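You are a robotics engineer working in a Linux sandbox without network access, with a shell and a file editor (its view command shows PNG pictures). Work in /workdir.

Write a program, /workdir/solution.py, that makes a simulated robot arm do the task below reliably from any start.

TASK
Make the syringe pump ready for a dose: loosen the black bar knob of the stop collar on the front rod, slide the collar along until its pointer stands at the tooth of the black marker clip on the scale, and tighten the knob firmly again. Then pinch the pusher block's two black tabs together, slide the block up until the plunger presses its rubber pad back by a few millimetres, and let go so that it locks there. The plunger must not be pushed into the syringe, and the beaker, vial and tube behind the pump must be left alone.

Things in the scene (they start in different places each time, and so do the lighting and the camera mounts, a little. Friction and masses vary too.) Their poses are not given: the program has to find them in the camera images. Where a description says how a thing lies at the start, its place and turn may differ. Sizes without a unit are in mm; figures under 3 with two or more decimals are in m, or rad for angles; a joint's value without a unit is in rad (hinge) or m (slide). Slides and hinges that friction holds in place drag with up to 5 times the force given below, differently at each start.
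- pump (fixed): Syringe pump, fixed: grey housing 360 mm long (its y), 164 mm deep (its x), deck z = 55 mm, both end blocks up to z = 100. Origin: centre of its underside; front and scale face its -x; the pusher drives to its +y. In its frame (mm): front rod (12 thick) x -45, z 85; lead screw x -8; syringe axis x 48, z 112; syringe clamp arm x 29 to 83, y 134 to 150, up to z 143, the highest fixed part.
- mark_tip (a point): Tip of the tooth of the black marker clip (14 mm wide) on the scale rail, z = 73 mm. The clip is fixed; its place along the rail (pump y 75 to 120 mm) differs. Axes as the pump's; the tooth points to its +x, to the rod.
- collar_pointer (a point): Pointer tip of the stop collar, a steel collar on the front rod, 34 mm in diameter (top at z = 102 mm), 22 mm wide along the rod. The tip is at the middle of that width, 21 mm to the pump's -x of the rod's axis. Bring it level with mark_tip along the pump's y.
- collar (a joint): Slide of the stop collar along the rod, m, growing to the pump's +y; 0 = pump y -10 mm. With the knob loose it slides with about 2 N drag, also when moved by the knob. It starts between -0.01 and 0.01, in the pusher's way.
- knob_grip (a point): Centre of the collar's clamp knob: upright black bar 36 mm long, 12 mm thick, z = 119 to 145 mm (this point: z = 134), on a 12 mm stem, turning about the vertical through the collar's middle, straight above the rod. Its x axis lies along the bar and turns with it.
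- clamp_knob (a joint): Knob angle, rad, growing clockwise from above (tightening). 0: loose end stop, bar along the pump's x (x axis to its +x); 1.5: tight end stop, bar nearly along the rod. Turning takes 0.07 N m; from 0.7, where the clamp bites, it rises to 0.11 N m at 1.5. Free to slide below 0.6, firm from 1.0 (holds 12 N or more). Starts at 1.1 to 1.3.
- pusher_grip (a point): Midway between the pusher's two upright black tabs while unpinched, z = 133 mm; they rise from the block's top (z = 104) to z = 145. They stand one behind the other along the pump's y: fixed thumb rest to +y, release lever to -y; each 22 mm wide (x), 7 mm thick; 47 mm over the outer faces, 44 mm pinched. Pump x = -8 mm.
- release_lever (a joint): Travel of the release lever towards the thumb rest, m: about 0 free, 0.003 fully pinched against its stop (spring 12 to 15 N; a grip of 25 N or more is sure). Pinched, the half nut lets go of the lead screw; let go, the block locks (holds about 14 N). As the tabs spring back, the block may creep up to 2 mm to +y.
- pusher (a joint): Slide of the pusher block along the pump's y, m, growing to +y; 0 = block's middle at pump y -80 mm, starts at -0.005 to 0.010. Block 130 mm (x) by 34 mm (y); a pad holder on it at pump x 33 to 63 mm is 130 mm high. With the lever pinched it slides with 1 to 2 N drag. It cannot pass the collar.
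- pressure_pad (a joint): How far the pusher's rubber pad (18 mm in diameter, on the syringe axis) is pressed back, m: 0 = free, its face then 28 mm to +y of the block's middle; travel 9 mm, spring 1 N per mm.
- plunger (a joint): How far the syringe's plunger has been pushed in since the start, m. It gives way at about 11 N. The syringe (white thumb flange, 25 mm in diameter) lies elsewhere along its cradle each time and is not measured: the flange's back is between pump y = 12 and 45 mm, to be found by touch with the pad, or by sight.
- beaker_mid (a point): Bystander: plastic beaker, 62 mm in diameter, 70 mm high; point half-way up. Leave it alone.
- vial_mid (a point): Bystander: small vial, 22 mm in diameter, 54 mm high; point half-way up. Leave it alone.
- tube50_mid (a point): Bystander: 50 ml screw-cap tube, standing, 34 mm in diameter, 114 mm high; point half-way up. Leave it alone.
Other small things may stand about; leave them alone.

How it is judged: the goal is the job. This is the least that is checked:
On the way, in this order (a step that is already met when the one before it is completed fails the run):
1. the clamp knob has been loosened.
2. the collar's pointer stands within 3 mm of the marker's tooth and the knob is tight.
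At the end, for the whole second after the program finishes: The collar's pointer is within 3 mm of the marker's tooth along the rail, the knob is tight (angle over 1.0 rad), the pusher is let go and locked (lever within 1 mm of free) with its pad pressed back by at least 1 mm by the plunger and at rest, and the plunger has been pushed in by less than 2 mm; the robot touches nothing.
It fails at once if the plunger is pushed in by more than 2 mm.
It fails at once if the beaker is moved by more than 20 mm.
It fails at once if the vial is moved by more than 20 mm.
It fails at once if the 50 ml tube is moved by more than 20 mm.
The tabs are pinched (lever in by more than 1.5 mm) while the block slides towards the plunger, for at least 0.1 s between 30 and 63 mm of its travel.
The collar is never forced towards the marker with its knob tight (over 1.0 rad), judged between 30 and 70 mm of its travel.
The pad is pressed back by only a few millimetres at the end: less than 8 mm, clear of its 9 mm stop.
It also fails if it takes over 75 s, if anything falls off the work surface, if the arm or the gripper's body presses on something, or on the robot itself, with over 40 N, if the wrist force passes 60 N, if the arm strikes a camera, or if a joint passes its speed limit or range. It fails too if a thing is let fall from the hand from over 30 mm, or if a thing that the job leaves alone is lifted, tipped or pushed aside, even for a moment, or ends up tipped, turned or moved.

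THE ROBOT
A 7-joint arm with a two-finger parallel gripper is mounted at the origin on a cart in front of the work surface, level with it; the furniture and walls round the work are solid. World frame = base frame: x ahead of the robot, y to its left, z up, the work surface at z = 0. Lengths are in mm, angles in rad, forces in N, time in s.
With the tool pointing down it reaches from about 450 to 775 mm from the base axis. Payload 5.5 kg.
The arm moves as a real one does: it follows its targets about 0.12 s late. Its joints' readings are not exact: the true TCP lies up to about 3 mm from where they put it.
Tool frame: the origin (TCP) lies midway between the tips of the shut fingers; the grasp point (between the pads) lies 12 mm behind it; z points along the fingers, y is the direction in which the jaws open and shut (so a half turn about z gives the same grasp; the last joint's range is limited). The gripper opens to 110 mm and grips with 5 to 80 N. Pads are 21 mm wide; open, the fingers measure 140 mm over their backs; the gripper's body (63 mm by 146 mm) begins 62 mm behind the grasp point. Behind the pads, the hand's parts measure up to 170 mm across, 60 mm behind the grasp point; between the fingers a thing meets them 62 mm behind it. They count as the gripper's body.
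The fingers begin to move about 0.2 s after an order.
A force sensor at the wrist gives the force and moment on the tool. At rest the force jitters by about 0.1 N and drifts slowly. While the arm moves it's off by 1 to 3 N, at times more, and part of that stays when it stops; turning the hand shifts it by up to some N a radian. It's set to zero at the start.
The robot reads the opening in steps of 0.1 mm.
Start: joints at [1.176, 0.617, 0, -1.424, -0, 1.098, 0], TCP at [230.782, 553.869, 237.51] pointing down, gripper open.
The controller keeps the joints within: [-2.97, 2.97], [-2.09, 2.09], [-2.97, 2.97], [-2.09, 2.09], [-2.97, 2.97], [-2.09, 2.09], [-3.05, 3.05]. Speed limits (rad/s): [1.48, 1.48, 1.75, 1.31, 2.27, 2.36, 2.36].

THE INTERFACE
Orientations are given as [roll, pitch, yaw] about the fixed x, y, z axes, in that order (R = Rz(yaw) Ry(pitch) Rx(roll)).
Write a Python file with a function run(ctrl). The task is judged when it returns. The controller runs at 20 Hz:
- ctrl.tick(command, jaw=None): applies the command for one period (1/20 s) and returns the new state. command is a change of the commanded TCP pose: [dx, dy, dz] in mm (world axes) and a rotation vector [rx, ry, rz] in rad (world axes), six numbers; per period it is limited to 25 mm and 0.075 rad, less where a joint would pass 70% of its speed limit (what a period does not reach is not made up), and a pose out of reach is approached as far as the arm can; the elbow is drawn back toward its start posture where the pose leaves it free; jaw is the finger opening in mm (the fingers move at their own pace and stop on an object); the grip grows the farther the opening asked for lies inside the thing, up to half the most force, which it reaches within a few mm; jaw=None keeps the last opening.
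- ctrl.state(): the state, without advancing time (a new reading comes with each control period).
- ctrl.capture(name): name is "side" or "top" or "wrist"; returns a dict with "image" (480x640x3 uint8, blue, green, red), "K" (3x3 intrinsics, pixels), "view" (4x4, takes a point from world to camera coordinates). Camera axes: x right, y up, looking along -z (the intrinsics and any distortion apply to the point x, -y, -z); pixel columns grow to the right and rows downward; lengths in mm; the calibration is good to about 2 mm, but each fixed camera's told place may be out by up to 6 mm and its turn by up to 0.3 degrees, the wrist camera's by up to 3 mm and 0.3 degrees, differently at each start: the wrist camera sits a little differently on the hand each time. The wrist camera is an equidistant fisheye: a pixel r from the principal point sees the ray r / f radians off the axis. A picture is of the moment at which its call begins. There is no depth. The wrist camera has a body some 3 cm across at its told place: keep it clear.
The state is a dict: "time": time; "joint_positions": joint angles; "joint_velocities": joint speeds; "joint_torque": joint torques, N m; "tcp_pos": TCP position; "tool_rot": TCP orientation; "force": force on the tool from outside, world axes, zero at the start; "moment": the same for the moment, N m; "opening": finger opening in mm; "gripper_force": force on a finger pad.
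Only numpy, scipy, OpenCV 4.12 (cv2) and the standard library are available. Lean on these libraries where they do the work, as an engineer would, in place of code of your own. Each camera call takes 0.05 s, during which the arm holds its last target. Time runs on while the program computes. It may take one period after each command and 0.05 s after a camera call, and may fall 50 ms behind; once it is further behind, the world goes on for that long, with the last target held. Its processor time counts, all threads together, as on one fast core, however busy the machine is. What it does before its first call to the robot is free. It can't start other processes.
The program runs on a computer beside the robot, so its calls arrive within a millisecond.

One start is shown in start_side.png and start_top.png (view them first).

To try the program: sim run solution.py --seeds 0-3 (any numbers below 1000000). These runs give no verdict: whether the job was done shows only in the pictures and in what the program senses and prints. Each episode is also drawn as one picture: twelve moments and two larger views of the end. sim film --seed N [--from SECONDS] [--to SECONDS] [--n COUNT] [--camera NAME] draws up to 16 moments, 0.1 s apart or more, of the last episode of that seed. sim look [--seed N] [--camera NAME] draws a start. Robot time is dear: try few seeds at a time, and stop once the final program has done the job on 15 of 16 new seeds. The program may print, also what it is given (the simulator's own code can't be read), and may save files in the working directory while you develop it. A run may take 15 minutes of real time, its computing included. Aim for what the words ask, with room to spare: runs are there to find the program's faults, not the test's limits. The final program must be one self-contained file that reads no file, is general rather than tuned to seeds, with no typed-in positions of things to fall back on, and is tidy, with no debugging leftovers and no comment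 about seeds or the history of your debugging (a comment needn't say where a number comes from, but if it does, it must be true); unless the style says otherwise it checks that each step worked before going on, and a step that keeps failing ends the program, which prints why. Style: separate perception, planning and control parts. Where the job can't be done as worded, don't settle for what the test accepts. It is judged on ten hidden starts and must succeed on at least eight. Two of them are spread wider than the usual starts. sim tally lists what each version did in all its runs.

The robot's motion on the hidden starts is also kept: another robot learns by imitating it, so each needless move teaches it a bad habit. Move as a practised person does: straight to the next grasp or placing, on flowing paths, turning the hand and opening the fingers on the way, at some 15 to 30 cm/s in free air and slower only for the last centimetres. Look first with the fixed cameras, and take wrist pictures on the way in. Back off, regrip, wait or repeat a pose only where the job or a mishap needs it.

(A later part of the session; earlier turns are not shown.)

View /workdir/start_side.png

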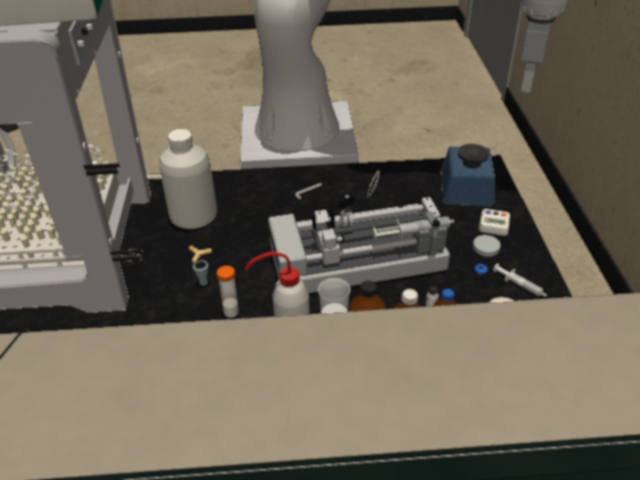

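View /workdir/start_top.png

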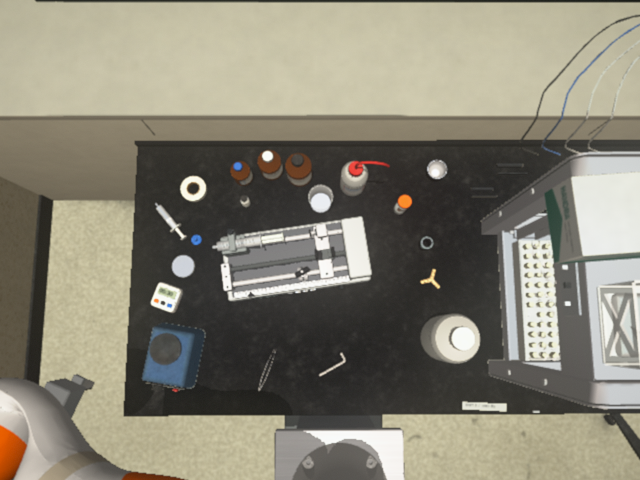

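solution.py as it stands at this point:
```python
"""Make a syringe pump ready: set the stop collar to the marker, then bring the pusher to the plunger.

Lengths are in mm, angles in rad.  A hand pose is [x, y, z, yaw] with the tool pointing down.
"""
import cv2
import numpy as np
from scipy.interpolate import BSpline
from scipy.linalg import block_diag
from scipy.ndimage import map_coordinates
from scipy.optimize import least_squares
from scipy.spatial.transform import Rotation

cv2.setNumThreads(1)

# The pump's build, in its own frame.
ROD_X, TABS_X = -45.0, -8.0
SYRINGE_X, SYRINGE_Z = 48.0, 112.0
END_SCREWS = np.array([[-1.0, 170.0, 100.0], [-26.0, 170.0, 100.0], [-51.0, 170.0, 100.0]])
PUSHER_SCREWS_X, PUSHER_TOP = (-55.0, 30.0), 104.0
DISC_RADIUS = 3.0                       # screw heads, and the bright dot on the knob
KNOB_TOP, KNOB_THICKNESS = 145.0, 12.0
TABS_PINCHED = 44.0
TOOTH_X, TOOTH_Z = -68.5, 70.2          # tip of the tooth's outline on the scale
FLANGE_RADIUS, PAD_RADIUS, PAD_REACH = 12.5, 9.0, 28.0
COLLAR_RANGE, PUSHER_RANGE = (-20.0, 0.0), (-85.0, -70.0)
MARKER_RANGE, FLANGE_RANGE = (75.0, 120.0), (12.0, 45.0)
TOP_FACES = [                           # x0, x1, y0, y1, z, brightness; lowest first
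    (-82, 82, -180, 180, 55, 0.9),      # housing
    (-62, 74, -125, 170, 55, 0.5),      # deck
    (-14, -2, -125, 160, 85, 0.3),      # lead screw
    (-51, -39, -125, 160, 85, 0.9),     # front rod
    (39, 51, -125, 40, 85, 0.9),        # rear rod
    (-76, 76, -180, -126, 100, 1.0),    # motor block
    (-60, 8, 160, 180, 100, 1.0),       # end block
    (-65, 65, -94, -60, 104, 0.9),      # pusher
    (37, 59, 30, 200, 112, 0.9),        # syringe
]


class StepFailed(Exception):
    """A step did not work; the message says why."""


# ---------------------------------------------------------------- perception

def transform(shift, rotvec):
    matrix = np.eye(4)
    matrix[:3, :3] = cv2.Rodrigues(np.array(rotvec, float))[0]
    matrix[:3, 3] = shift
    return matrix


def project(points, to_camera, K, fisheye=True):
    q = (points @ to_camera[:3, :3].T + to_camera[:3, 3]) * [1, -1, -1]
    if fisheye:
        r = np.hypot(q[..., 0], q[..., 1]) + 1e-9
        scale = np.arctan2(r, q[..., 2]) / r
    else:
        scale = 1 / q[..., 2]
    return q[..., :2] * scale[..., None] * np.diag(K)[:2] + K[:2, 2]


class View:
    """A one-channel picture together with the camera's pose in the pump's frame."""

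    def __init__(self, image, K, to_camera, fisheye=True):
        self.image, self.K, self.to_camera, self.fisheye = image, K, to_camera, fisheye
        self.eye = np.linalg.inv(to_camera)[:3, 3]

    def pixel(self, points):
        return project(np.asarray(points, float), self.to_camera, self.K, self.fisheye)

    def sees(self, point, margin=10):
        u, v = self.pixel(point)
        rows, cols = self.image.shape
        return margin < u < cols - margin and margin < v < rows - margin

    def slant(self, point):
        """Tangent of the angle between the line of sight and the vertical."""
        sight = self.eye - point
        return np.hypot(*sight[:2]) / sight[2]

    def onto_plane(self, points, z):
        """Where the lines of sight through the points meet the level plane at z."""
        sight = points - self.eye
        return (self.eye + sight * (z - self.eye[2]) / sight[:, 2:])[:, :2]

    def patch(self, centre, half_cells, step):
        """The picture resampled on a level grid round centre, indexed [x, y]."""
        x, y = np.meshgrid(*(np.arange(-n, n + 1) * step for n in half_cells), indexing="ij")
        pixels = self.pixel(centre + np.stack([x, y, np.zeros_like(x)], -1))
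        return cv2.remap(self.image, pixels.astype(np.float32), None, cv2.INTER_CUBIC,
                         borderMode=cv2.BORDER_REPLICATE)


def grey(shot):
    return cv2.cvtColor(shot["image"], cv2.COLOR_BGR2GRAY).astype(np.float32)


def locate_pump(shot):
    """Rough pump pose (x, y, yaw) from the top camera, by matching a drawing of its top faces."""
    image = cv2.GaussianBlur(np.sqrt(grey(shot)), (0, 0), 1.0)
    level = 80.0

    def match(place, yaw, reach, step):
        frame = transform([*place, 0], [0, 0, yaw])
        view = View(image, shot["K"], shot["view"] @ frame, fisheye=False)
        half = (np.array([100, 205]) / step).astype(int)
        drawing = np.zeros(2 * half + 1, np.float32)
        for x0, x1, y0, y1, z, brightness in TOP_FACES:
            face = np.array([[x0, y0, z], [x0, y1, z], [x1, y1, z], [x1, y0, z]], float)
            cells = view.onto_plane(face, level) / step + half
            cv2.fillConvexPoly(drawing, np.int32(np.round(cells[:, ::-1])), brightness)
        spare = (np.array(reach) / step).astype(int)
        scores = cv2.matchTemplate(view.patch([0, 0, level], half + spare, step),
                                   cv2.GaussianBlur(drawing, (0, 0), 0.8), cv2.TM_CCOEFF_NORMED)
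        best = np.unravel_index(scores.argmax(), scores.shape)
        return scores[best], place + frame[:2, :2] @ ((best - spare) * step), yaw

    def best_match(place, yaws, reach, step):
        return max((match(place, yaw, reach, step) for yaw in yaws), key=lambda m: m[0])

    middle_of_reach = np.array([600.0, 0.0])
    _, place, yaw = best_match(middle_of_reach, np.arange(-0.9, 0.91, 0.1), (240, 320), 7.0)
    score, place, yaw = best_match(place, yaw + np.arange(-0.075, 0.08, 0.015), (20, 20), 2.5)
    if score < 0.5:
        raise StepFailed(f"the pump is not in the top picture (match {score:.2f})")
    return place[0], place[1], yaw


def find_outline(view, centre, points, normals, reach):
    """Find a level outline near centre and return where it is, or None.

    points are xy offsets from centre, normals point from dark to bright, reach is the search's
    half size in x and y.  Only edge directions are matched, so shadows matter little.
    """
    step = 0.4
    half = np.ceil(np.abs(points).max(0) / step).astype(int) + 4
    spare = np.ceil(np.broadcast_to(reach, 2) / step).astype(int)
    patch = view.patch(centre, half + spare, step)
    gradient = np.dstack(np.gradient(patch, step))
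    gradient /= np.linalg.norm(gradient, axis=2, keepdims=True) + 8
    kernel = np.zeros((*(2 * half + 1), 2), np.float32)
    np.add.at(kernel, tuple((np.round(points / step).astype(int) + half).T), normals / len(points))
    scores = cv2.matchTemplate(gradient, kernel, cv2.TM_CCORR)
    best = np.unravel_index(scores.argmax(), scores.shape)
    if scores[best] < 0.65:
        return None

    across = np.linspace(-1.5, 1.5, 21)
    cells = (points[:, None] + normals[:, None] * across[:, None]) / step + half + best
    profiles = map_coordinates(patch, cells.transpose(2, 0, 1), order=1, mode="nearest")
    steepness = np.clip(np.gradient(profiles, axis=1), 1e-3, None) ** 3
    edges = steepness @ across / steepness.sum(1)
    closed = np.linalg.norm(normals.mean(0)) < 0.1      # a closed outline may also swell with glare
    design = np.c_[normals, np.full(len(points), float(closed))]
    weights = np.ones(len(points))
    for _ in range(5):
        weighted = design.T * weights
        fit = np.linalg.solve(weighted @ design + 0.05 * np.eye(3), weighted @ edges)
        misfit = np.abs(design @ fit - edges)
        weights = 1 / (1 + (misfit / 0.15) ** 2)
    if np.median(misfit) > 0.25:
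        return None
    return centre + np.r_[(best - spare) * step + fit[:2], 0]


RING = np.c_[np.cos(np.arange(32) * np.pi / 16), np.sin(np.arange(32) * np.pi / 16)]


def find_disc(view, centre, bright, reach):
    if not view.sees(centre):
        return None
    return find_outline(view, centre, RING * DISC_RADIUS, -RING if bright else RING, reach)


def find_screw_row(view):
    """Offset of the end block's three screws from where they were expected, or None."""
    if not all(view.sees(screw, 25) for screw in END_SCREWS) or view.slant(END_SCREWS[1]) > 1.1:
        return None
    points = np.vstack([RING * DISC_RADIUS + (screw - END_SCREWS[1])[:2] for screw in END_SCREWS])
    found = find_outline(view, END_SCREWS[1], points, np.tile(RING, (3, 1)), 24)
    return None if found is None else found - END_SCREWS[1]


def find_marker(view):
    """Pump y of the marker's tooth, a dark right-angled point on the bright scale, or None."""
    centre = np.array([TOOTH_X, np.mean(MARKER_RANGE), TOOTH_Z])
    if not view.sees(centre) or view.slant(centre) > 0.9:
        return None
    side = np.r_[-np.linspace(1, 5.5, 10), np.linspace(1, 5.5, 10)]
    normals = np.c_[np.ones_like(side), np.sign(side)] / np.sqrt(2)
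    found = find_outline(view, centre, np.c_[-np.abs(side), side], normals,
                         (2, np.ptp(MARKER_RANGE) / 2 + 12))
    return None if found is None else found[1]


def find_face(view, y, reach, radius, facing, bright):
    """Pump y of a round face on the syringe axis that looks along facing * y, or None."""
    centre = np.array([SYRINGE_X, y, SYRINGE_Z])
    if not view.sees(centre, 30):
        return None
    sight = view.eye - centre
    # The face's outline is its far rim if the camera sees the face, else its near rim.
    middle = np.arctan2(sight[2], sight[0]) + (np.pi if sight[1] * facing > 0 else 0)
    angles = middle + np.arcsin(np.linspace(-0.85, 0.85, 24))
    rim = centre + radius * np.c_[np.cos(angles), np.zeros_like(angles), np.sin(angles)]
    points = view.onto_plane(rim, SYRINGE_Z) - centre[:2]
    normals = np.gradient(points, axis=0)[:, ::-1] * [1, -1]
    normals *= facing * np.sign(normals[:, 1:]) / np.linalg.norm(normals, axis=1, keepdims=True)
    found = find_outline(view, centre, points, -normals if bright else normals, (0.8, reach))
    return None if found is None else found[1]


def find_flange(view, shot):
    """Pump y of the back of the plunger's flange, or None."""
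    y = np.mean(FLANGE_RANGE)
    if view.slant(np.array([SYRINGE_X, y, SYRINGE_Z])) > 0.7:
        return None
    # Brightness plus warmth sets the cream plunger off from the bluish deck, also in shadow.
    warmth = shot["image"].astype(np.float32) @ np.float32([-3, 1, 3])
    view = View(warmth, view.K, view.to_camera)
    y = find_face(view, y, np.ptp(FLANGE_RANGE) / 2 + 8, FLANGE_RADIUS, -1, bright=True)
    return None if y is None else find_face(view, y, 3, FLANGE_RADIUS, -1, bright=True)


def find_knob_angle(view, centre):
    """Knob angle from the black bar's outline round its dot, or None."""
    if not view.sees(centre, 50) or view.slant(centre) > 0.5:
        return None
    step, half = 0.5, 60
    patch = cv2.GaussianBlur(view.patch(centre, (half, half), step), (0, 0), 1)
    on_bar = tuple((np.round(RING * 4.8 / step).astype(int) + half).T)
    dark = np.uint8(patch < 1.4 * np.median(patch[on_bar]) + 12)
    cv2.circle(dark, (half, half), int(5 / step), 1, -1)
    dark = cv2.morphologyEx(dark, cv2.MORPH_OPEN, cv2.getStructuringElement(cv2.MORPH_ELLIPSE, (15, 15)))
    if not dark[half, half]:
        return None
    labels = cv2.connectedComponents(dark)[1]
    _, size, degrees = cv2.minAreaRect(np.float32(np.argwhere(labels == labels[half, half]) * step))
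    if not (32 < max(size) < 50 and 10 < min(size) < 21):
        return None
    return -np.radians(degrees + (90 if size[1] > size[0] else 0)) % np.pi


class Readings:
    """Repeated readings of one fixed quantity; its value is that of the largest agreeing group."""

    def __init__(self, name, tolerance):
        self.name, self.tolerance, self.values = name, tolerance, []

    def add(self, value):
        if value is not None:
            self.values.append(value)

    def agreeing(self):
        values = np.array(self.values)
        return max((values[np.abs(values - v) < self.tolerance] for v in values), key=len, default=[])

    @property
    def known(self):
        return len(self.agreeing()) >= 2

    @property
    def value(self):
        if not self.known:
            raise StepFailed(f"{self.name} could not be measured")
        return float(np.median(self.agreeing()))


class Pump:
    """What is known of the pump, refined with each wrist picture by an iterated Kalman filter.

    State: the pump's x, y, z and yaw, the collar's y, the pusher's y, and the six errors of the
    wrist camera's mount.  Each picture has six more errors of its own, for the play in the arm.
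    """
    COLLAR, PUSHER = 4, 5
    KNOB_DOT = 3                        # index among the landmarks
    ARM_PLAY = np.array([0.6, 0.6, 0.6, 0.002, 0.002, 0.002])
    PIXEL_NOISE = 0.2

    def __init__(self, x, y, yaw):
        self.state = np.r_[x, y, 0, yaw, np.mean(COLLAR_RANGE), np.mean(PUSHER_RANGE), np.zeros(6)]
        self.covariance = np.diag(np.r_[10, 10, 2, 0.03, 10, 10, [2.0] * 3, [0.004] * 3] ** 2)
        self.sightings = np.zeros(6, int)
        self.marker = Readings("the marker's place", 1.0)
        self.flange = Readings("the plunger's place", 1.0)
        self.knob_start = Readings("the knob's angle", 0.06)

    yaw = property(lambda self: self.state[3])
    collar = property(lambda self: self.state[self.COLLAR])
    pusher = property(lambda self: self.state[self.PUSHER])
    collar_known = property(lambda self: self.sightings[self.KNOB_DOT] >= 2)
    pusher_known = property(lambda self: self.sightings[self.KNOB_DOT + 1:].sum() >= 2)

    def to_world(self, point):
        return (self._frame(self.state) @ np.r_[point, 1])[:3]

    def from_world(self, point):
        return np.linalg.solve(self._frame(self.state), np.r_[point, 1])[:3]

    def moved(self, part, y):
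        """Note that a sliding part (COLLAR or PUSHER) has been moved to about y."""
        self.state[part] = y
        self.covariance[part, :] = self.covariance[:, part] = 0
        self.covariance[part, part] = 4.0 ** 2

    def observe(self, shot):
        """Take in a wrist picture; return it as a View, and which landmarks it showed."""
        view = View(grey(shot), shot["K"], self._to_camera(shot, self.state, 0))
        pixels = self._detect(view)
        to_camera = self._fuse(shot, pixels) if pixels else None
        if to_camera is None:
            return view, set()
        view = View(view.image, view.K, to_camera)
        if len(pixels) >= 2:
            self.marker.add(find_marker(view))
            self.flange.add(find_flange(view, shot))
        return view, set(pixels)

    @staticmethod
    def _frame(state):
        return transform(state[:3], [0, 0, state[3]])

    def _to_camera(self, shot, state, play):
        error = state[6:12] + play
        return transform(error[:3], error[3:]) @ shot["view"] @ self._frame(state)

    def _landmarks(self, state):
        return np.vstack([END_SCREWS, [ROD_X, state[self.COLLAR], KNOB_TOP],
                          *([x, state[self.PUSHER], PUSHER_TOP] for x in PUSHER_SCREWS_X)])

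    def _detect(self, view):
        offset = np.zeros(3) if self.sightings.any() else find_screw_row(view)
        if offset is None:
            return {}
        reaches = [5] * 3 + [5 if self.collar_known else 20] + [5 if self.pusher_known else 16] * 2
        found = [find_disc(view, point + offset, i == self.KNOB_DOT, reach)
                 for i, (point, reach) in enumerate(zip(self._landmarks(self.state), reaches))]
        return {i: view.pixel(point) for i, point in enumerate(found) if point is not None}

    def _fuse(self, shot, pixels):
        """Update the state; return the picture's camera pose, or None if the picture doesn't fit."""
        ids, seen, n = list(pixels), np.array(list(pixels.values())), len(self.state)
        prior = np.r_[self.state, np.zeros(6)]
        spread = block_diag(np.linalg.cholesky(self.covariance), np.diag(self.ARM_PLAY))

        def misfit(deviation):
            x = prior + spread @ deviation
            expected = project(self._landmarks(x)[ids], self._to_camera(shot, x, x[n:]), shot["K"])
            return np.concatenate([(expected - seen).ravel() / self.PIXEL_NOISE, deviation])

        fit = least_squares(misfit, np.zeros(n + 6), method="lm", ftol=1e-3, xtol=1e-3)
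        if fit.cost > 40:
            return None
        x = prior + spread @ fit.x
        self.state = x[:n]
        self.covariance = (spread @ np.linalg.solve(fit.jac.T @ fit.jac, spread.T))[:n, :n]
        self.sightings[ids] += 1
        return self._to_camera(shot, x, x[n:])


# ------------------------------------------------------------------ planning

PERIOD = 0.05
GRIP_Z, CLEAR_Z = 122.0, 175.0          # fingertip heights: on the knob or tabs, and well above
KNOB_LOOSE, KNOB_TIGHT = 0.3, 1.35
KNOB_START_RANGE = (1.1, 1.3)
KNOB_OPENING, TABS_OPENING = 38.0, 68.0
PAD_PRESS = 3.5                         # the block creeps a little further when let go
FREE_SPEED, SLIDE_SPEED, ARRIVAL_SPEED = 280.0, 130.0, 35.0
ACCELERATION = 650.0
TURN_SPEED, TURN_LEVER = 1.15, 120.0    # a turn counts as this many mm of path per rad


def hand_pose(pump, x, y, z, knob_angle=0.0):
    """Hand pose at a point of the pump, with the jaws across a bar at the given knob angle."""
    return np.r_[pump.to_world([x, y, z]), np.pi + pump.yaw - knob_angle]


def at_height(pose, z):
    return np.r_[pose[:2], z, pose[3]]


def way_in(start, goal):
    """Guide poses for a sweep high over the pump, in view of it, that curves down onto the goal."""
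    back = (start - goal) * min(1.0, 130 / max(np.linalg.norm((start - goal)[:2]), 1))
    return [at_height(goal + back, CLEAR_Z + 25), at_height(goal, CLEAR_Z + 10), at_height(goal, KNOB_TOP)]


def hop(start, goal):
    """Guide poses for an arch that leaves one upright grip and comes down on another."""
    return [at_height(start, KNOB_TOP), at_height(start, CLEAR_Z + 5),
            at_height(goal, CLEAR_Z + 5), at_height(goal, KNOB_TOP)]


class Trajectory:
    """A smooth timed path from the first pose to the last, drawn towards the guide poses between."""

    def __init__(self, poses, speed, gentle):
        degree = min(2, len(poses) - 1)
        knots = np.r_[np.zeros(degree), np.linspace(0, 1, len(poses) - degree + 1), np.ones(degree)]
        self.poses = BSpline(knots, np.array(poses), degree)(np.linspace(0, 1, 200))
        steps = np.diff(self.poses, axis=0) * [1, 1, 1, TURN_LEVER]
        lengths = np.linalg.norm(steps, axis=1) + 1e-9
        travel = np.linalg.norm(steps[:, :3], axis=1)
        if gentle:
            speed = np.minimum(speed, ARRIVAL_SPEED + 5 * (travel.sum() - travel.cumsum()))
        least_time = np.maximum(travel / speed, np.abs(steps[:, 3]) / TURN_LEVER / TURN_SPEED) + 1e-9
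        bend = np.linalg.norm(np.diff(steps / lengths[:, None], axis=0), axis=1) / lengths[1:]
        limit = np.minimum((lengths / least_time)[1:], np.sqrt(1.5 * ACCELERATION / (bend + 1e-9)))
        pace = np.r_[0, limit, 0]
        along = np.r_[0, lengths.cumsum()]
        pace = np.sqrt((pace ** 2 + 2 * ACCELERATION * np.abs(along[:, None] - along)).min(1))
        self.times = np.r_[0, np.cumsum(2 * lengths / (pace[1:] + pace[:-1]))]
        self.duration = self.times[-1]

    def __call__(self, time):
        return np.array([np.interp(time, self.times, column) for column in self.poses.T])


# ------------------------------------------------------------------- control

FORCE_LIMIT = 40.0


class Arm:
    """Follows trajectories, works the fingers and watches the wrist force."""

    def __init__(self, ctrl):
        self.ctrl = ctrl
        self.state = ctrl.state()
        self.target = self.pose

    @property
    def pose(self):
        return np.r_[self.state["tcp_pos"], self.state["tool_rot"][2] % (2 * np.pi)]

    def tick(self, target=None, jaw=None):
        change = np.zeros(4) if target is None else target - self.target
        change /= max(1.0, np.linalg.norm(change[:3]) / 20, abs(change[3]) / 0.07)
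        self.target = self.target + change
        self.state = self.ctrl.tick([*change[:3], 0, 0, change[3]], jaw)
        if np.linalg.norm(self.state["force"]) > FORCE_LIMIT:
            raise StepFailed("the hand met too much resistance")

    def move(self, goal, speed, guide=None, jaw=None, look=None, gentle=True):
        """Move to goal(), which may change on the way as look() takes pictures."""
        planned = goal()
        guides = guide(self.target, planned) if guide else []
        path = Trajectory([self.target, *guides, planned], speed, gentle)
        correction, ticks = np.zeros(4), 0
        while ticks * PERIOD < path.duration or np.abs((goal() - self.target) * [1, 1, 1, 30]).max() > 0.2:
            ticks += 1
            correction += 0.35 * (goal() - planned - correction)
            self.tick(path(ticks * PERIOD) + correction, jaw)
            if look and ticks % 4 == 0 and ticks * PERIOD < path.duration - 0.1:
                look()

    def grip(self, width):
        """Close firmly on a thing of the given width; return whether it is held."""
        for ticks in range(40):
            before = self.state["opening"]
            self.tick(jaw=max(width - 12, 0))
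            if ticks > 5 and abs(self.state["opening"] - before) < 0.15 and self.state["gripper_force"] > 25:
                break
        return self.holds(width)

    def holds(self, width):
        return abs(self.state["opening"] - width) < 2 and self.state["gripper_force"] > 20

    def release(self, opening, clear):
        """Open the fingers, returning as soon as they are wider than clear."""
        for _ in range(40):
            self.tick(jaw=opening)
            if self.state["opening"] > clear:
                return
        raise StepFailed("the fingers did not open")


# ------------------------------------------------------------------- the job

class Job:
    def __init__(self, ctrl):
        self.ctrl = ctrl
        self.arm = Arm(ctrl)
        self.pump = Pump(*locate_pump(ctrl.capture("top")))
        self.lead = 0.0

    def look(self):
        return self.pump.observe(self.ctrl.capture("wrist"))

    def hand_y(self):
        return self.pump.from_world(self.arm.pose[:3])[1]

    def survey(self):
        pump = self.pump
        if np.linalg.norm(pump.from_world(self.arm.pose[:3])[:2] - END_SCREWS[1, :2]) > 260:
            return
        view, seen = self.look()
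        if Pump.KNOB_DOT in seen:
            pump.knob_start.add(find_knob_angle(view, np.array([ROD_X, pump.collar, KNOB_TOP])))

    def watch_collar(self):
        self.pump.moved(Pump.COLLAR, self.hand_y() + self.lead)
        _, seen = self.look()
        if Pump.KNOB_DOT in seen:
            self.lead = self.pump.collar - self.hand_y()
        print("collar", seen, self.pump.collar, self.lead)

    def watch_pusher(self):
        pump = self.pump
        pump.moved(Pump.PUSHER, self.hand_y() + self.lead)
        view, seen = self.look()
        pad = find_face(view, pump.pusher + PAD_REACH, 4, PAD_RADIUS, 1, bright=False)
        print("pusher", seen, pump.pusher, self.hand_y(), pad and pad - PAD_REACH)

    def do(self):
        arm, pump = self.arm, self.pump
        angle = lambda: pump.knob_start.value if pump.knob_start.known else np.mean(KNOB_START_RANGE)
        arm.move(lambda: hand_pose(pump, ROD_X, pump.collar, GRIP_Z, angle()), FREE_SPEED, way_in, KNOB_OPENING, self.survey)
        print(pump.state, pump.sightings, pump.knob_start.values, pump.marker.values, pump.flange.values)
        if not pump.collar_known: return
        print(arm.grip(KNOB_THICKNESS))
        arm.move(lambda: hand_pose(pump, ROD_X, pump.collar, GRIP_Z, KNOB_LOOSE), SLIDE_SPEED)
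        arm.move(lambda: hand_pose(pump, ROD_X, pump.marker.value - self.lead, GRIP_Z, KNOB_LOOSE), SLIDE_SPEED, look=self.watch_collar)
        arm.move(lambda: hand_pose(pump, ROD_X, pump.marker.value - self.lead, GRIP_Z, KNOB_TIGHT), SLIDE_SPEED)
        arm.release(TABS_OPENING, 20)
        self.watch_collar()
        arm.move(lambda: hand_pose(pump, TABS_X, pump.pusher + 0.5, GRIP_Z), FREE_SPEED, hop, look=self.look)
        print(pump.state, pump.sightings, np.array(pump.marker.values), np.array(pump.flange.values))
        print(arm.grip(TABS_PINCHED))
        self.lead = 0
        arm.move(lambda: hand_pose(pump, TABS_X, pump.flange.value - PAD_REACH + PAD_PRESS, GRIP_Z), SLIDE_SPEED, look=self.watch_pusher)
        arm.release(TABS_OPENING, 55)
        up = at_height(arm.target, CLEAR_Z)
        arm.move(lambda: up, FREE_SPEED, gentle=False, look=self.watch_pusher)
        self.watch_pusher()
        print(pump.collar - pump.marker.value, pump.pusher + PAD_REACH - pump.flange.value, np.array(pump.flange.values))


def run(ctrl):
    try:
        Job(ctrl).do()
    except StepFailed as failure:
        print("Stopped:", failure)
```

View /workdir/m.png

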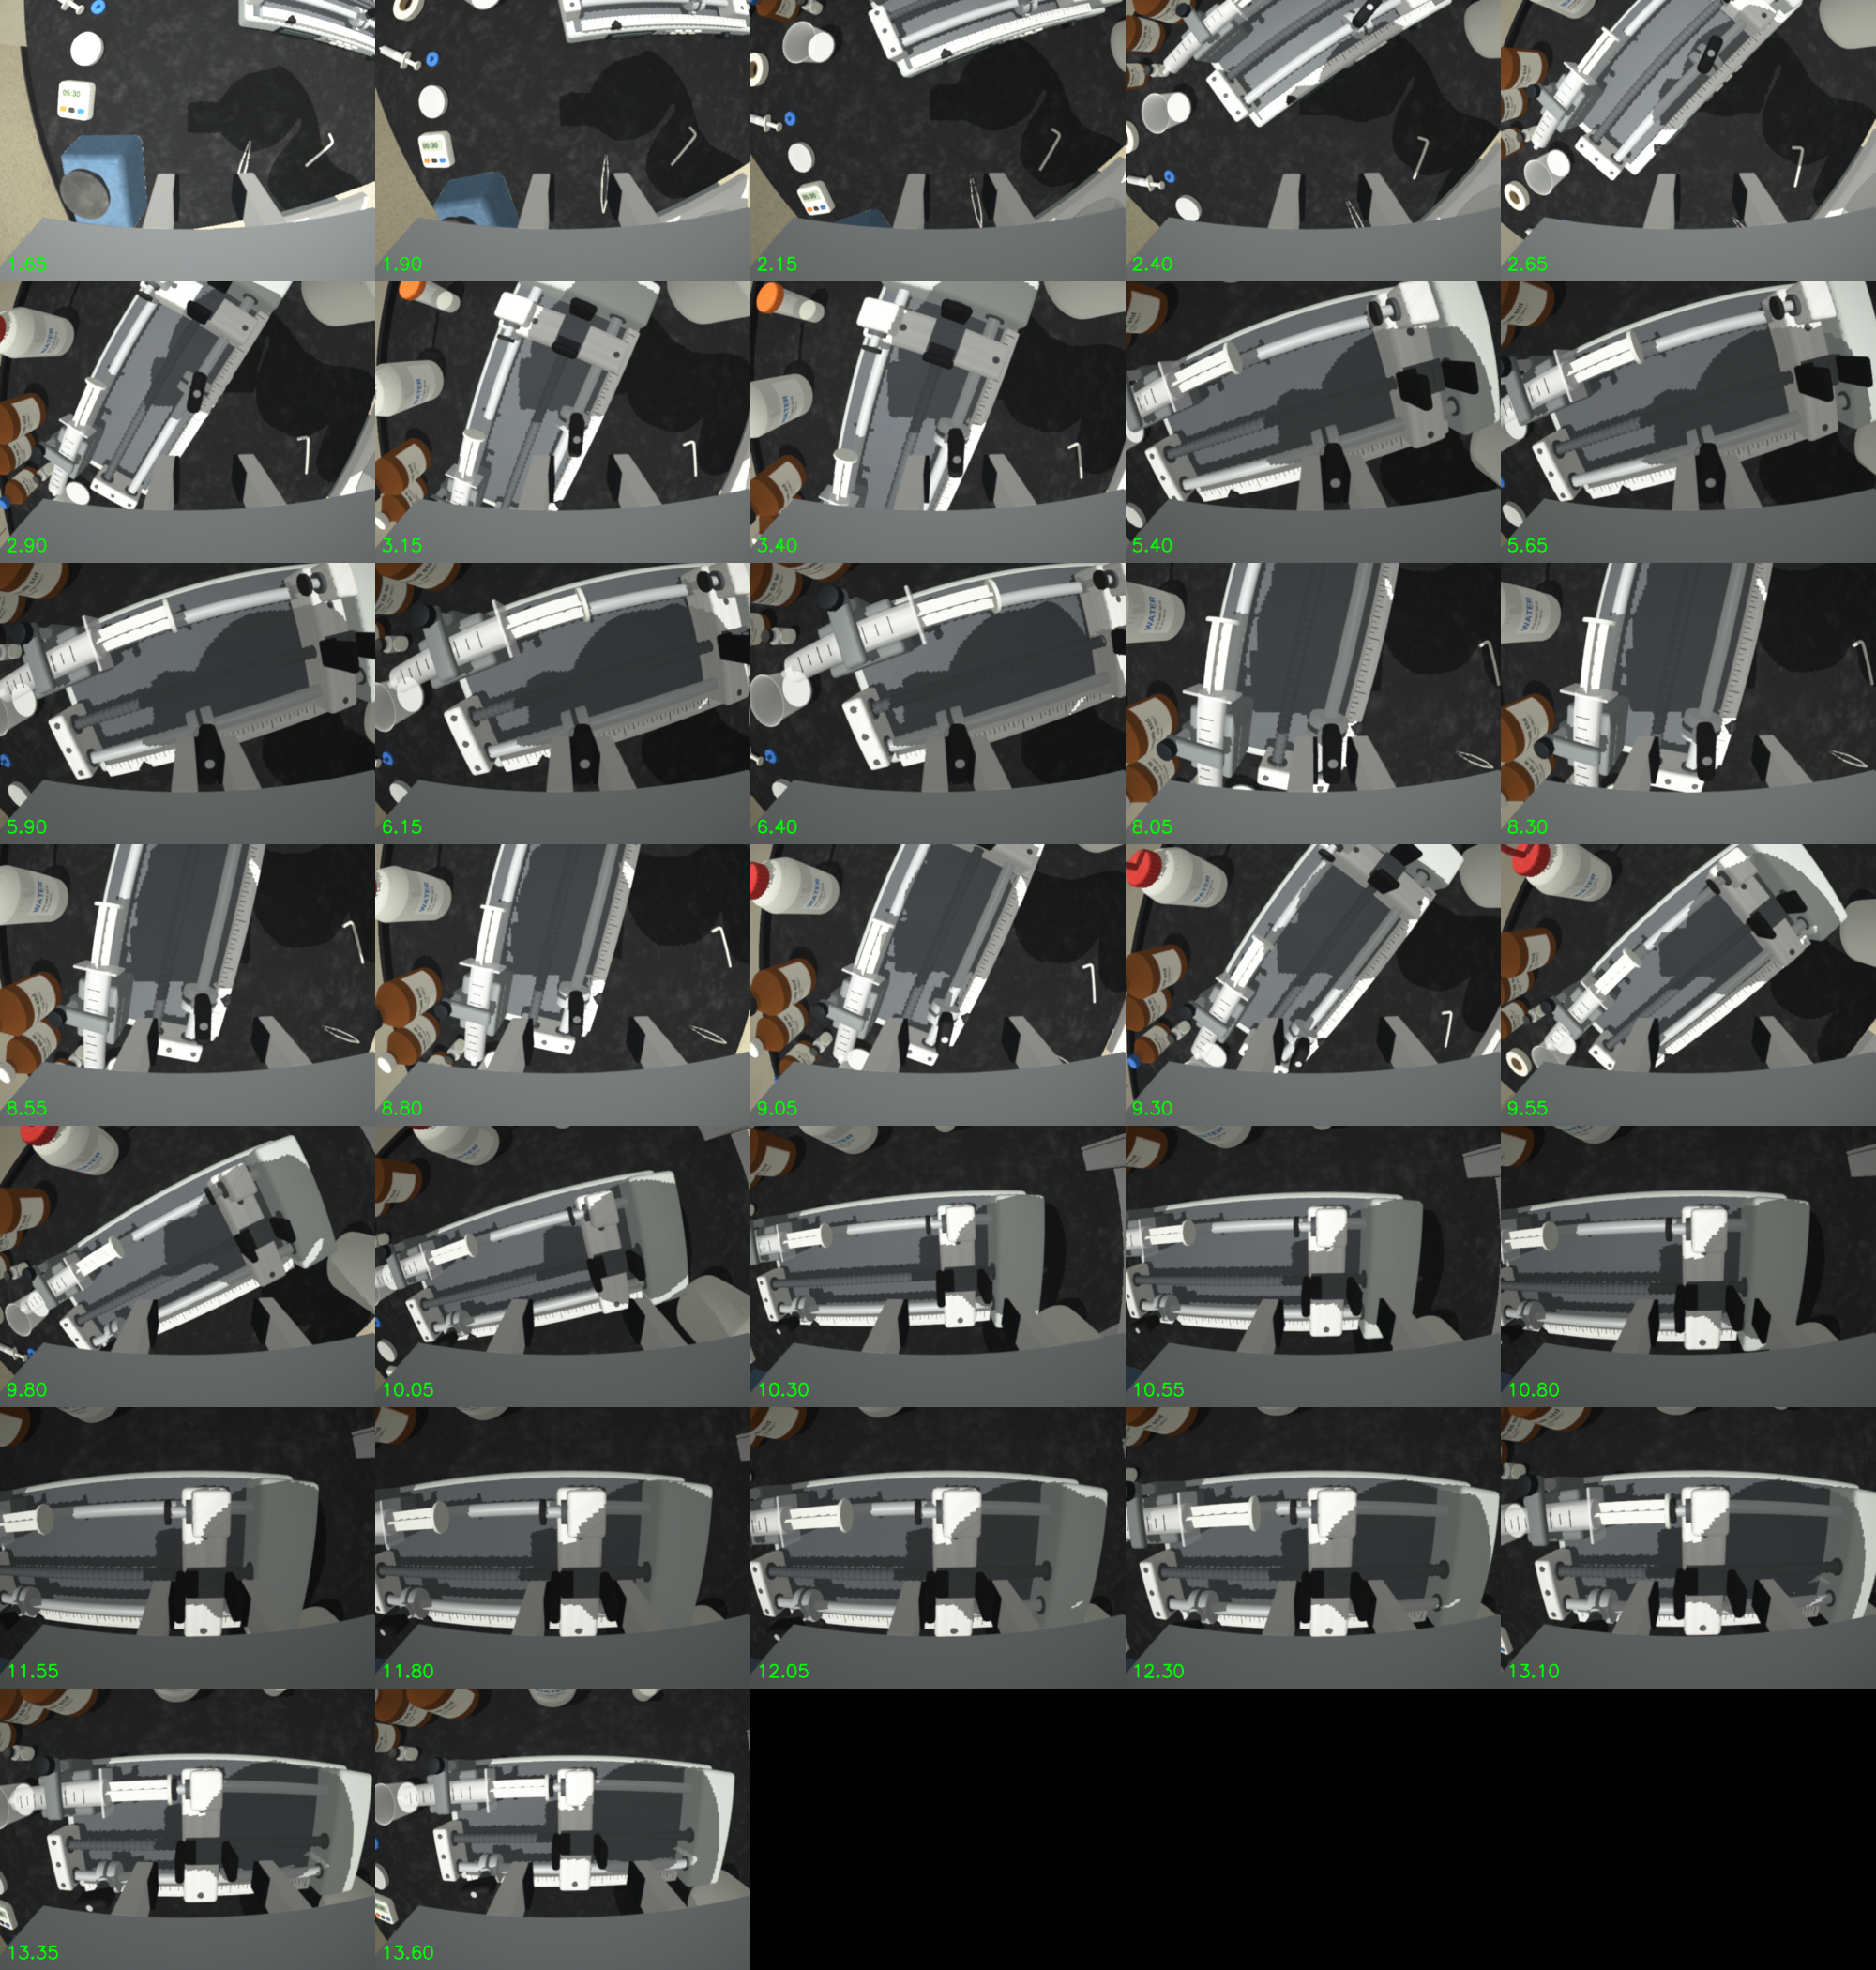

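```bash
cd /workdir; python3 - <<'E'
s=open('solution.py').read()
a=s.index('PERIOD = 0.05');b=s.index('class Trajectory');c=s.index('# ------------------------------------------------------------------- control')
plan='''GRIP_Z, CLEAR_Z = 122.0, 172.0          # fingertip heights: on the knob or tabs, and well above
KNOB_LOOSE, KNOB_FIRM, KNOB_TIGHT = 0.3, 1.12, 1.32
KNOB_OPENING, TABS_OPENING = 40.0, 76.0
PAD_PRESS = 2.8                         # the block creeps up to 2 mm further when let go
PAD_PRESS_ACCEPTED = (2.0, 6.5)
COLLAR_TOLERANCE = 1.8
FREE_SPEED, SLIDE_SPEED, ARRIVAL_SPEED = 270.0, 130.0, 35.0
ACCELERATION = 650.0
TURN_SPEED, TURN_LEVER = 1.0, 120.0     # a turn counts as TURN_LEVER mm of path per rad
VIEWPOINTS = [(-85, 70, 0.5), (-70, 30, 0.3), (-40, -10, 0.1), (-15, -40, 0.0)]     # x, y, knob angle


def hand_pose(pump, x, y, z, knob_angle=0.0):
    """Hand pose at a point of the pump, with the jaws across a bar at the given knob angle."""
    return np.r_[pump.to_world([x, y, z]), np.pi + pump.yaw - knob_angle]


def between(start, goal, share, z):
    pose = start + share * (goal - start)
    return np.r_[pose[:2], z, pose[3]]


def way_in(start, goal):
    """Guide poses for a sweep high over the pump, in view of it, that curves down onto the goal."""
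    share = 1 - 130 / max(np.linalg.norm((goal - start)[:2]), 130)
    return [between(start, goal, share, CLEAR_Z + 30), between(start, goal, 1, CLEAR_Z + 15),
            between(start, goal, 1, KNOB_TOP)]


def arch(start, goal):
    """Guide poses that rise from one upright grip and come down on another, turning all the way."""
    return [np.r_[between(start, goal, share, z)[:3], between(start, goal, turned, z)[3]]
            for share, turned, z in [(0, 0.08, CLEAR_Z - 12), (0.2, 0.28, CLEAR_Z + 4),
                                     (0.8, 0.8, CLEAR_Z + 4), (1, 1, CLEAR_Z - 8)]]


def across_rod(pump):
    """Projection onto the directions in which a part on the rods cannot move."""
    along = np.array([-np.sin(pump.yaw), np.cos(pump.yaw), 0])
    return np.eye(3) - np.outer(along, along)


'''
rest='''# ------------------------------------------------------------------- control

PERIOD = 0.05
JOINT_SPEED_LIMITS = np.array([1.48, 1.48, 1.75, 1.31, 2.27, 2.36, 2.36])
FORCE_LIMIT = 45.0
YIELD_RATE = np.array([0.012, 0.012, 0.005])    # mm per N and period
RIGID, SUPPLE = np.zeros((3, 3)), np.eye(3)


class Arm:
    """Follows trajectories, works the fingers and yields to the wrist force."""

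    def __init__(self, ctrl):
        self.ctrl = ctrl
        self.state = ctrl.state()
        self.target = self.pose
        self.give = np.zeros(3)
        self.free_readings = []
        self.bias = np.zeros((3, 3))

    @property
    def pose(self):
        return np.r_[self.state["tcp_pos"], self.state["tool_rot"][2] % (2 * np.pi)]

    @property
    def force(self):
        return self.state["force"] - self._bias_terms() @ self.bias

    def _bias_terms(self):
        yaw = self.pose[3]
        return np.array([np.cos(yaw), np.sin(yaw), 1])

    def _fit_bias(self):
        """The force sensor's zero turns with the hand: fit it to the readings in free air."""
        readings = np.array(self.free_readings)
        self.bias = np.linalg.lstsq(readings[:, :3], readings[:, 3:], rcond=None)[0]

    def tick(self, target=None, jaw=None):
        change = np.zeros(4) if target is None else target - self.target
        change /= max(1.0, np.linalg.norm(change[:3]) / 22, abs(change[3]) / 0.074)
        self.target = self.target + change
        self.state = self.ctrl.tick([*change[:3], 0, 0, change[3]], jaw)

    def move(self, goal, speed, guide=None, jaw=None, look=None, every=5, until=None,
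             yielding=RIGID, gentle=True):
        """Move to goal(), which may shift as look() is called every few periods.

        The hand yields to forces within the projection given.  Returns False if until() stops it.
        """
        planned, first_give = goal(), yielding @ self.give
        self.give = first_give.copy()
        end = planned + np.r_[first_give, 0]
        path = Trajectory([self.target, *(guide(self.target, end) if guide else []), end], speed, gentle)
        clock, correction, looked = 0.0, np.zeros(4), False
        for count in range(1, int(path.duration / PERIOD) + 20):
            looking = look is not None and count % every == 0 and clock < path.duration - 0.3
            clock += PERIOD * (self._haste() if looking or looked else 1)
            correction += 0.35 * (goal() - planned - correction)
            self.give += YIELD_RATE * (yielding @ self.force)
            self.tick(path(clock) + correction + np.r_[self.give - first_give, 0], jaw)
            if not yielding.any():
                self.free_readings.append(np.r_[self._bias_terms(), self.state["force"]])
            if np.linalg.norm(self.force) > FORCE_LIMIT:
                raise StepFailed("the hand met too much resistance")
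            if looking:
                look()
            looked = looking
            if until and until():
                return False
            left = goal() + np.r_[self.give, 0] - self.target
            if clock >= path.duration and np.linalg.norm(left[:3]) < 0.2 and abs(left[3]) < 0.01:
                break
        return True

    def _haste(self):
        """A picture holds the arm for a period: the steps round it are this much longer to keep the pace."""
        load = np.max(np.abs(self.state["joint_velocities"]) / JOINT_SPEED_LIMITS)
        return np.clip(0.55 / (load + 1e-6), 1.0, 1.4)

    def make_up_shortfall(self, goal):
        """After a descent, make up any sideways motion that the joints' speed limits cut short."""
        shortfall = (self.target - self.pose) * [1, 1, 0, 1]
        if np.linalg.norm(shortfall[:2]) > 1 or abs(shortfall[3]) > 0.03:
            self.target = self.target - shortfall
            self.move(goal, SLIDE_SPEED)

    def grip(self, width):
        """Close firmly on a thing of the given width, yielding to it; return whether it is held."""
        self._fit_bias()
        for _ in range(30):
            before = self.state["opening"]
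            step = YIELD_RATE * self.force
            self.give += step
            self.tick(self.target + np.r_[step, 0], jaw=max(width - 12, 0))
            if abs(self.state["opening"] - before) < 0.15 and self.state["gripper_force"] > 30:
                break
        return self.holds(width)

    def holds(self, width):
        return abs(self.state["opening"] - width) < 1.4 and self.state["gripper_force"] > 25

    def release(self, opening):
        """Open the fingers, returning as soon as they are off the thing."""
        clear = min(self.state["opening"] + 6, opening - 2)
        for _ in range(30):
            self.tick(jaw=opening)
            if self.state["opening"] > clear:
                return
        raise StepFailed("the fingers did not open")

    def rise(self, look=None):
        above = np.r_[self.target[:2], CLEAR_Z, self.target[3]]
        self.move(lambda: above, FREE_SPEED, look=look, gentle=False)


# ------------------------------------------------------------------- the job

ATTEMPTS = 3


class Job:
    def __init__(self, ctrl):
        self.ctrl = ctrl
        self.arm = Arm(ctrl)
        self.pump = Pump(*locate_pump(ctrl.capture("top")))
        self.lead = 0.0                 # how far the held part is ahead of the hand along the rod

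    def do(self):
        self.take_knob()
        self.set_collar()
        self.set_pusher()

    def look(self):
        return self.pump.observe(self.ctrl.capture("wrist"))

    def survey(self):
        view, seen = self.look()
        if Pump.KNOB_DOT in seen:
            self.pump.knob_start.add(find_knob_angle(view, np.array([ROD_X, self.pump.collar, KNOB_TOP])))

    def hand_y(self):
        return self.pump.from_world(self.arm.pose[:3])[1]

    def watch(self, part):
        """Measure where the part under the hand stands; return the View, or None if it is not seen."""
        self.pump.moved(part, self.hand_y() + self.lead)
        view, seen = self.look()
        if not seen & Pump.LANDMARKS_ON[part]:
            return None
        self.lead = self.pump.state[part] - self.hand_y()
        return view

    def look_around(self, ready, look, what):
        """Try other viewpoints when the pictures on the way did not show enough."""
        self.arm.rise()
        for x, y, angle in VIEWPOINTS:
            self.arm.move(lambda: hand_pose(self.pump, x, y, CLEAR_Z + 10, angle), FREE_SPEED,
                          look=look, gentle=False)
            look()
            if ready():
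                return
        raise StepFailed(f"the wrist pictures do not show enough to take the {what}")

    def take(self, what, goal, width, opening, guide, ready, look, **watching):
        """Come down on an upright grip, once ready() says enough has been seen, and close on it."""
        arm = self.arm

        def blind():
            return not ready() and np.linalg.norm((goal() - arm.target)[:2]) < 10

        for _ in range(ATTEMPTS):
            if arm.move(goal, FREE_SPEED, guide, opening, look, until=blind, **watching):
                arm.make_up_shortfall(goal)
                if arm.grip(width):
                    self.lead = 0.0
                    return
                arm.release(opening)
            self.look_around(ready, look, what)
            guide, watching = arch, {}
        raise StepFailed(f"the {what} could not be gripped")

    def take_knob(self):
        pump = self.pump

        def goal():
            angle = pump.knob_start.value if pump.knob_start.known else np.mean(KNOB_START_RANGE)
            return hand_pose(pump, ROD_X, pump.collar, GRIP_Z, np.clip(angle, *KNOB_START_RANGE))

        self.take("knob", goal, KNOB_THICKNESS, KNOB_OPENING, way_in,
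                  lambda: pump.collar_known and pump.marker.known, self.survey, every=3, within=300)

    def turn_knob(self, angle):
        """Turn the held knob, stopping if it prises the jaws apart; return the angle reached."""
        arm, pump = self.arm, self.pump
        goal = np.r_[arm.target[:3] - arm.give, hand_pose(pump, 0, 0, 0, angle)[3]]
        if arm.move(lambda: goal, SLIDE_SPEED, yielding=SUPPLE, until=lambda: not arm.holds(KNOB_THICKNESS)):
            return angle
        slip = max(arm.state["opening"] - KNOB_THICKNESS, 0) / FINGER_WIDTH
        hand_angle = np.pi + pump.yaw - arm.pose[3]
        return hand_angle - np.sign(angle - hand_angle) * slip

    def slide(self, part, x, destination, knob_angle=0.0):
        """Slide the held part along the rods to pump y destination(), steering by sight."""
        self.arm.move(lambda: hand_pose(self.pump, x, destination() - self.lead, GRIP_Z, knob_angle),
                      SLIDE_SPEED, look=lambda: self.watch(part), yielding=across_rod(self.pump))

    def set_collar(self):
        pump = self.pump
        for _ in range(ATTEMPTS):
            if self.turn_knob(KNOB_LOOSE) > KNOB_LOOSE + 0.2:
                raise StepFailed("the knob did not come loose")
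            self.slide(Pump.COLLAR, ROD_X, lambda: pump.marker.value, KNOB_LOOSE)
            if self.turn_knob(KNOB_TIGHT) < KNOB_FIRM:
                raise StepFailed("the knob could not be tightened")
            if not any(self.watch(Pump.COLLAR) for _ in range(ATTEMPTS)) and not self.arm.holds(KNOB_THICKNESS):
                raise StepFailed("the knob is neither seen nor held")
            error = pump.collar - pump.marker.value
            if abs(error) < COLLAR_TOLERANCE:
                self.arm.release(TABS_OPENING)
                print(f"Collar clamped {error:+.1f} mm from the marker.")
                return
        raise StepFailed(f"the collar stays {error:+.1f} mm from the marker")

    def pad_press(self):
        """How far the pad is pressed back, from where its face stands against the block."""
        pump = self.pump
        for _ in range(ATTEMPTS):
            view = self.watch(Pump.PUSHER)
            if view:
                free_face = pump.pusher + PAD_REACH
                face = find_face(view, free_face - PAD_TRAVEL / 2, PAD_TRAVEL / 2 + 1, PAD_RADIUS, 1, bright=False)
                return free_face - (pump.flange.value if face is None else face)
        raise StepFailed("the pusher is not seen, so the pad cannot be checked")

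    def set_pusher(self):
        arm, pump = self.arm, self.pump
        advance = PAD_PRESS - PAD_REACH
        for _ in range(ATTEMPTS):
            # Just ahead of the pinched middle, the fingers meet the lever first and free the block.
            self.take("tabs", lambda: hand_pose(pump, TABS_X, pump.pusher + 0.5, GRIP_Z), TABS_PINCHED,
                      TABS_OPENING, arch, lambda: pump.pusher_known and pump.flange.known, self.look, every=7)
            self.slide(Pump.PUSHER, TABS_X, lambda: pump.flange.value + advance)
            arm.release(TABS_OPENING)
            arm.rise()
            press = self.pad_press()
            if PAD_PRESS_ACCEPTED[0] < press < PAD_PRESS_ACCEPTED[1]:
                print(f"Pusher locked with its pad pressed back {press:.1f} mm.")
                return
            advance += np.mean(PAD_PRESS_ACCEPTED) - press
        raise StepFailed(f"the pad stays pressed back {press:.1f} mm")


def run(ctrl):
    try:
        Job(ctrl).do()
    except StepFailed as failure:
        print(f"Stopped: {failure}.")
        for _ in range(10):
            ctrl.tick(np.zeros(6), TABS_OPENING)
'''
s=s[:a]+plan+s[b:c]+rest
s=s.replace("from scipy.spatial.transform import Rotation\n","")
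s=s.replace("FLANGE_RADIUS, PAD_RADIUS, PAD_REACH = 12.5, 9.0, 28.0\n","FLANGE_RADIUS = 12.5\nPAD_RADIUS, PAD_REACH, PAD_TRAVEL = 9.0, 28.0, 9.0\nKNOB_START_RANGE = (1.1, 1.3)\n")
s=s.replace("KNOB_OPENING, TABS_OPENING = 40.0, 76.0\n","KNOB_OPENING, TABS_OPENING, FINGER_WIDTH = 40.0, 76.0, 21.0\n")
s=s.replace("    ARM_PLAY =","    LANDMARKS_ON = {COLLAR: {KNOB_DOT}, PUSHER: {4, 5}}\n    ARM_PLAY =")
s=s.replace("every=5, until=None,\n             yielding","every=5, within=np.inf,\n             until=None, yielding")
s=s.replace("is called every few periods.","is called every few periods within some mm of it.")
s=s.replace("looking = look is not None and count % every == 0 and clock < path.duration - 0.3","looking = (look is not None and count % every == 0 and clock < path.duration - 0.4\n                       and np.linalg.norm((end - self.target)[:2]) < within)")
s=s.replace("def rise(self, look=None)","def rise(self)").replace("lambda: above, FREE_SPEED, look=look,","lambda: above, FREE_SPEED,")
open('solution.py','w').write(s)
t=open('tail.txt').read()
t=t.replace("    c=C()\n","""    c=C()
    od=Job.do
    def do(j):
        try: od(j)
        finally:
            p=j.pump;print(p.state,p.sightings,'\\nknob',np.array(p.knob_start.values),'\\nmark',np.round(p.marker.values,1),'\\nflange',np.round(p.flange.values,1))
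    Job.do=do
""").replace("    finally:\n        name","    finally:\n        Job.do=od\n        name")
open('tail.txt','w').write(t)
E
cat solution.py tail.txt > dev.py; sim run dev.py --seeds 1-3
```

```text
seed 1: ran (12.9 s)
  peaks (forces smoothed over 0.04 s; joint_speed as a share of its limit): {'wrist_N': 45.3, 'joint_speed': 0.51}
  printed:
    Collar clamped -0.2 mm from the marker.
    Pusher locked with its pad pressed back 3.6 mm.
    [527.613  33.525  -1.075   0.202  93.797 -11.676  -2.797  -0.604  -1.216  -0.001  -0.004   0.011] [10 11  7 13 12  7] 
    knob [1.19  1.174] 
    mark [93.2 93.7 94.  93.8 93.8 93.6 93.7 93.6 93.6 93.9 93.9 93.6 93.1] 
    flange [12.6 12.4 12.5 13.  13.3 12.8 13.  14.2]
    d/log_47925.pkl
seed 2: ran (13.45 s)
  peaks (forces smoothed over 0.04 s; joint_speed as a share of its limit): {'wrist_N': 28.63, 'joint_speed': 0.53}
  printed:
    Collar clamped +1.1 mm from the marker.
    Pusher locked with its pad pressed back 4.4 mm.
    [515.111  52.006  -1.033  -0.172 108.415  10.592  -1.633  -1.25   -1.437   0.001  -0.005   0.004] [11 11 10 12 13  6] 
    knob [1.161 1.222 1.174] 
    mark [107.4 107.4 107.6 107.1 107.5 107.3 107.3 107.2 107.3 107.2 107.1] 
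    flange [34.4 36.  34.3 34.1 36.2 35.3]
    d/log_60526.pkl
seed 3: ran (13.1 s)
  peaks (forces smoothed over 0.04 s; joint_speed as a share of its limit): {'wrist_N': 22.5, 'joint_speed': 0.52}
  printed:
    Collar clamped -0.1 mm from the marker.
    Pusher locked with its pad pressed back 3.6 mm.
    [499.381  91.667  -0.146   0.041  94.616  -8.31   -0.842   0.907   0.168  -0.001  -0.002   0.01 ] [11 10  8 13 13  6] 
    knob [1.313 1.3   1.283 1.272] 
    mark [94.1 94.4 94.7 94.7 94.7 94.7 94.8 94.5 94.5 94.6 94.5 94.5] 
    flange [16.  16.1 16.1 16.7 16.3 16.3 16.5]
    d/log_49157.pkl
seed 1 drawn, picture: /workdir/pics/film_6_1.png
seed 2 drawn, picture: /workdir/pics/film_6_2.png
seed 3 drawn, picture: /workdir/pics/film_6_3.png
3 run
```

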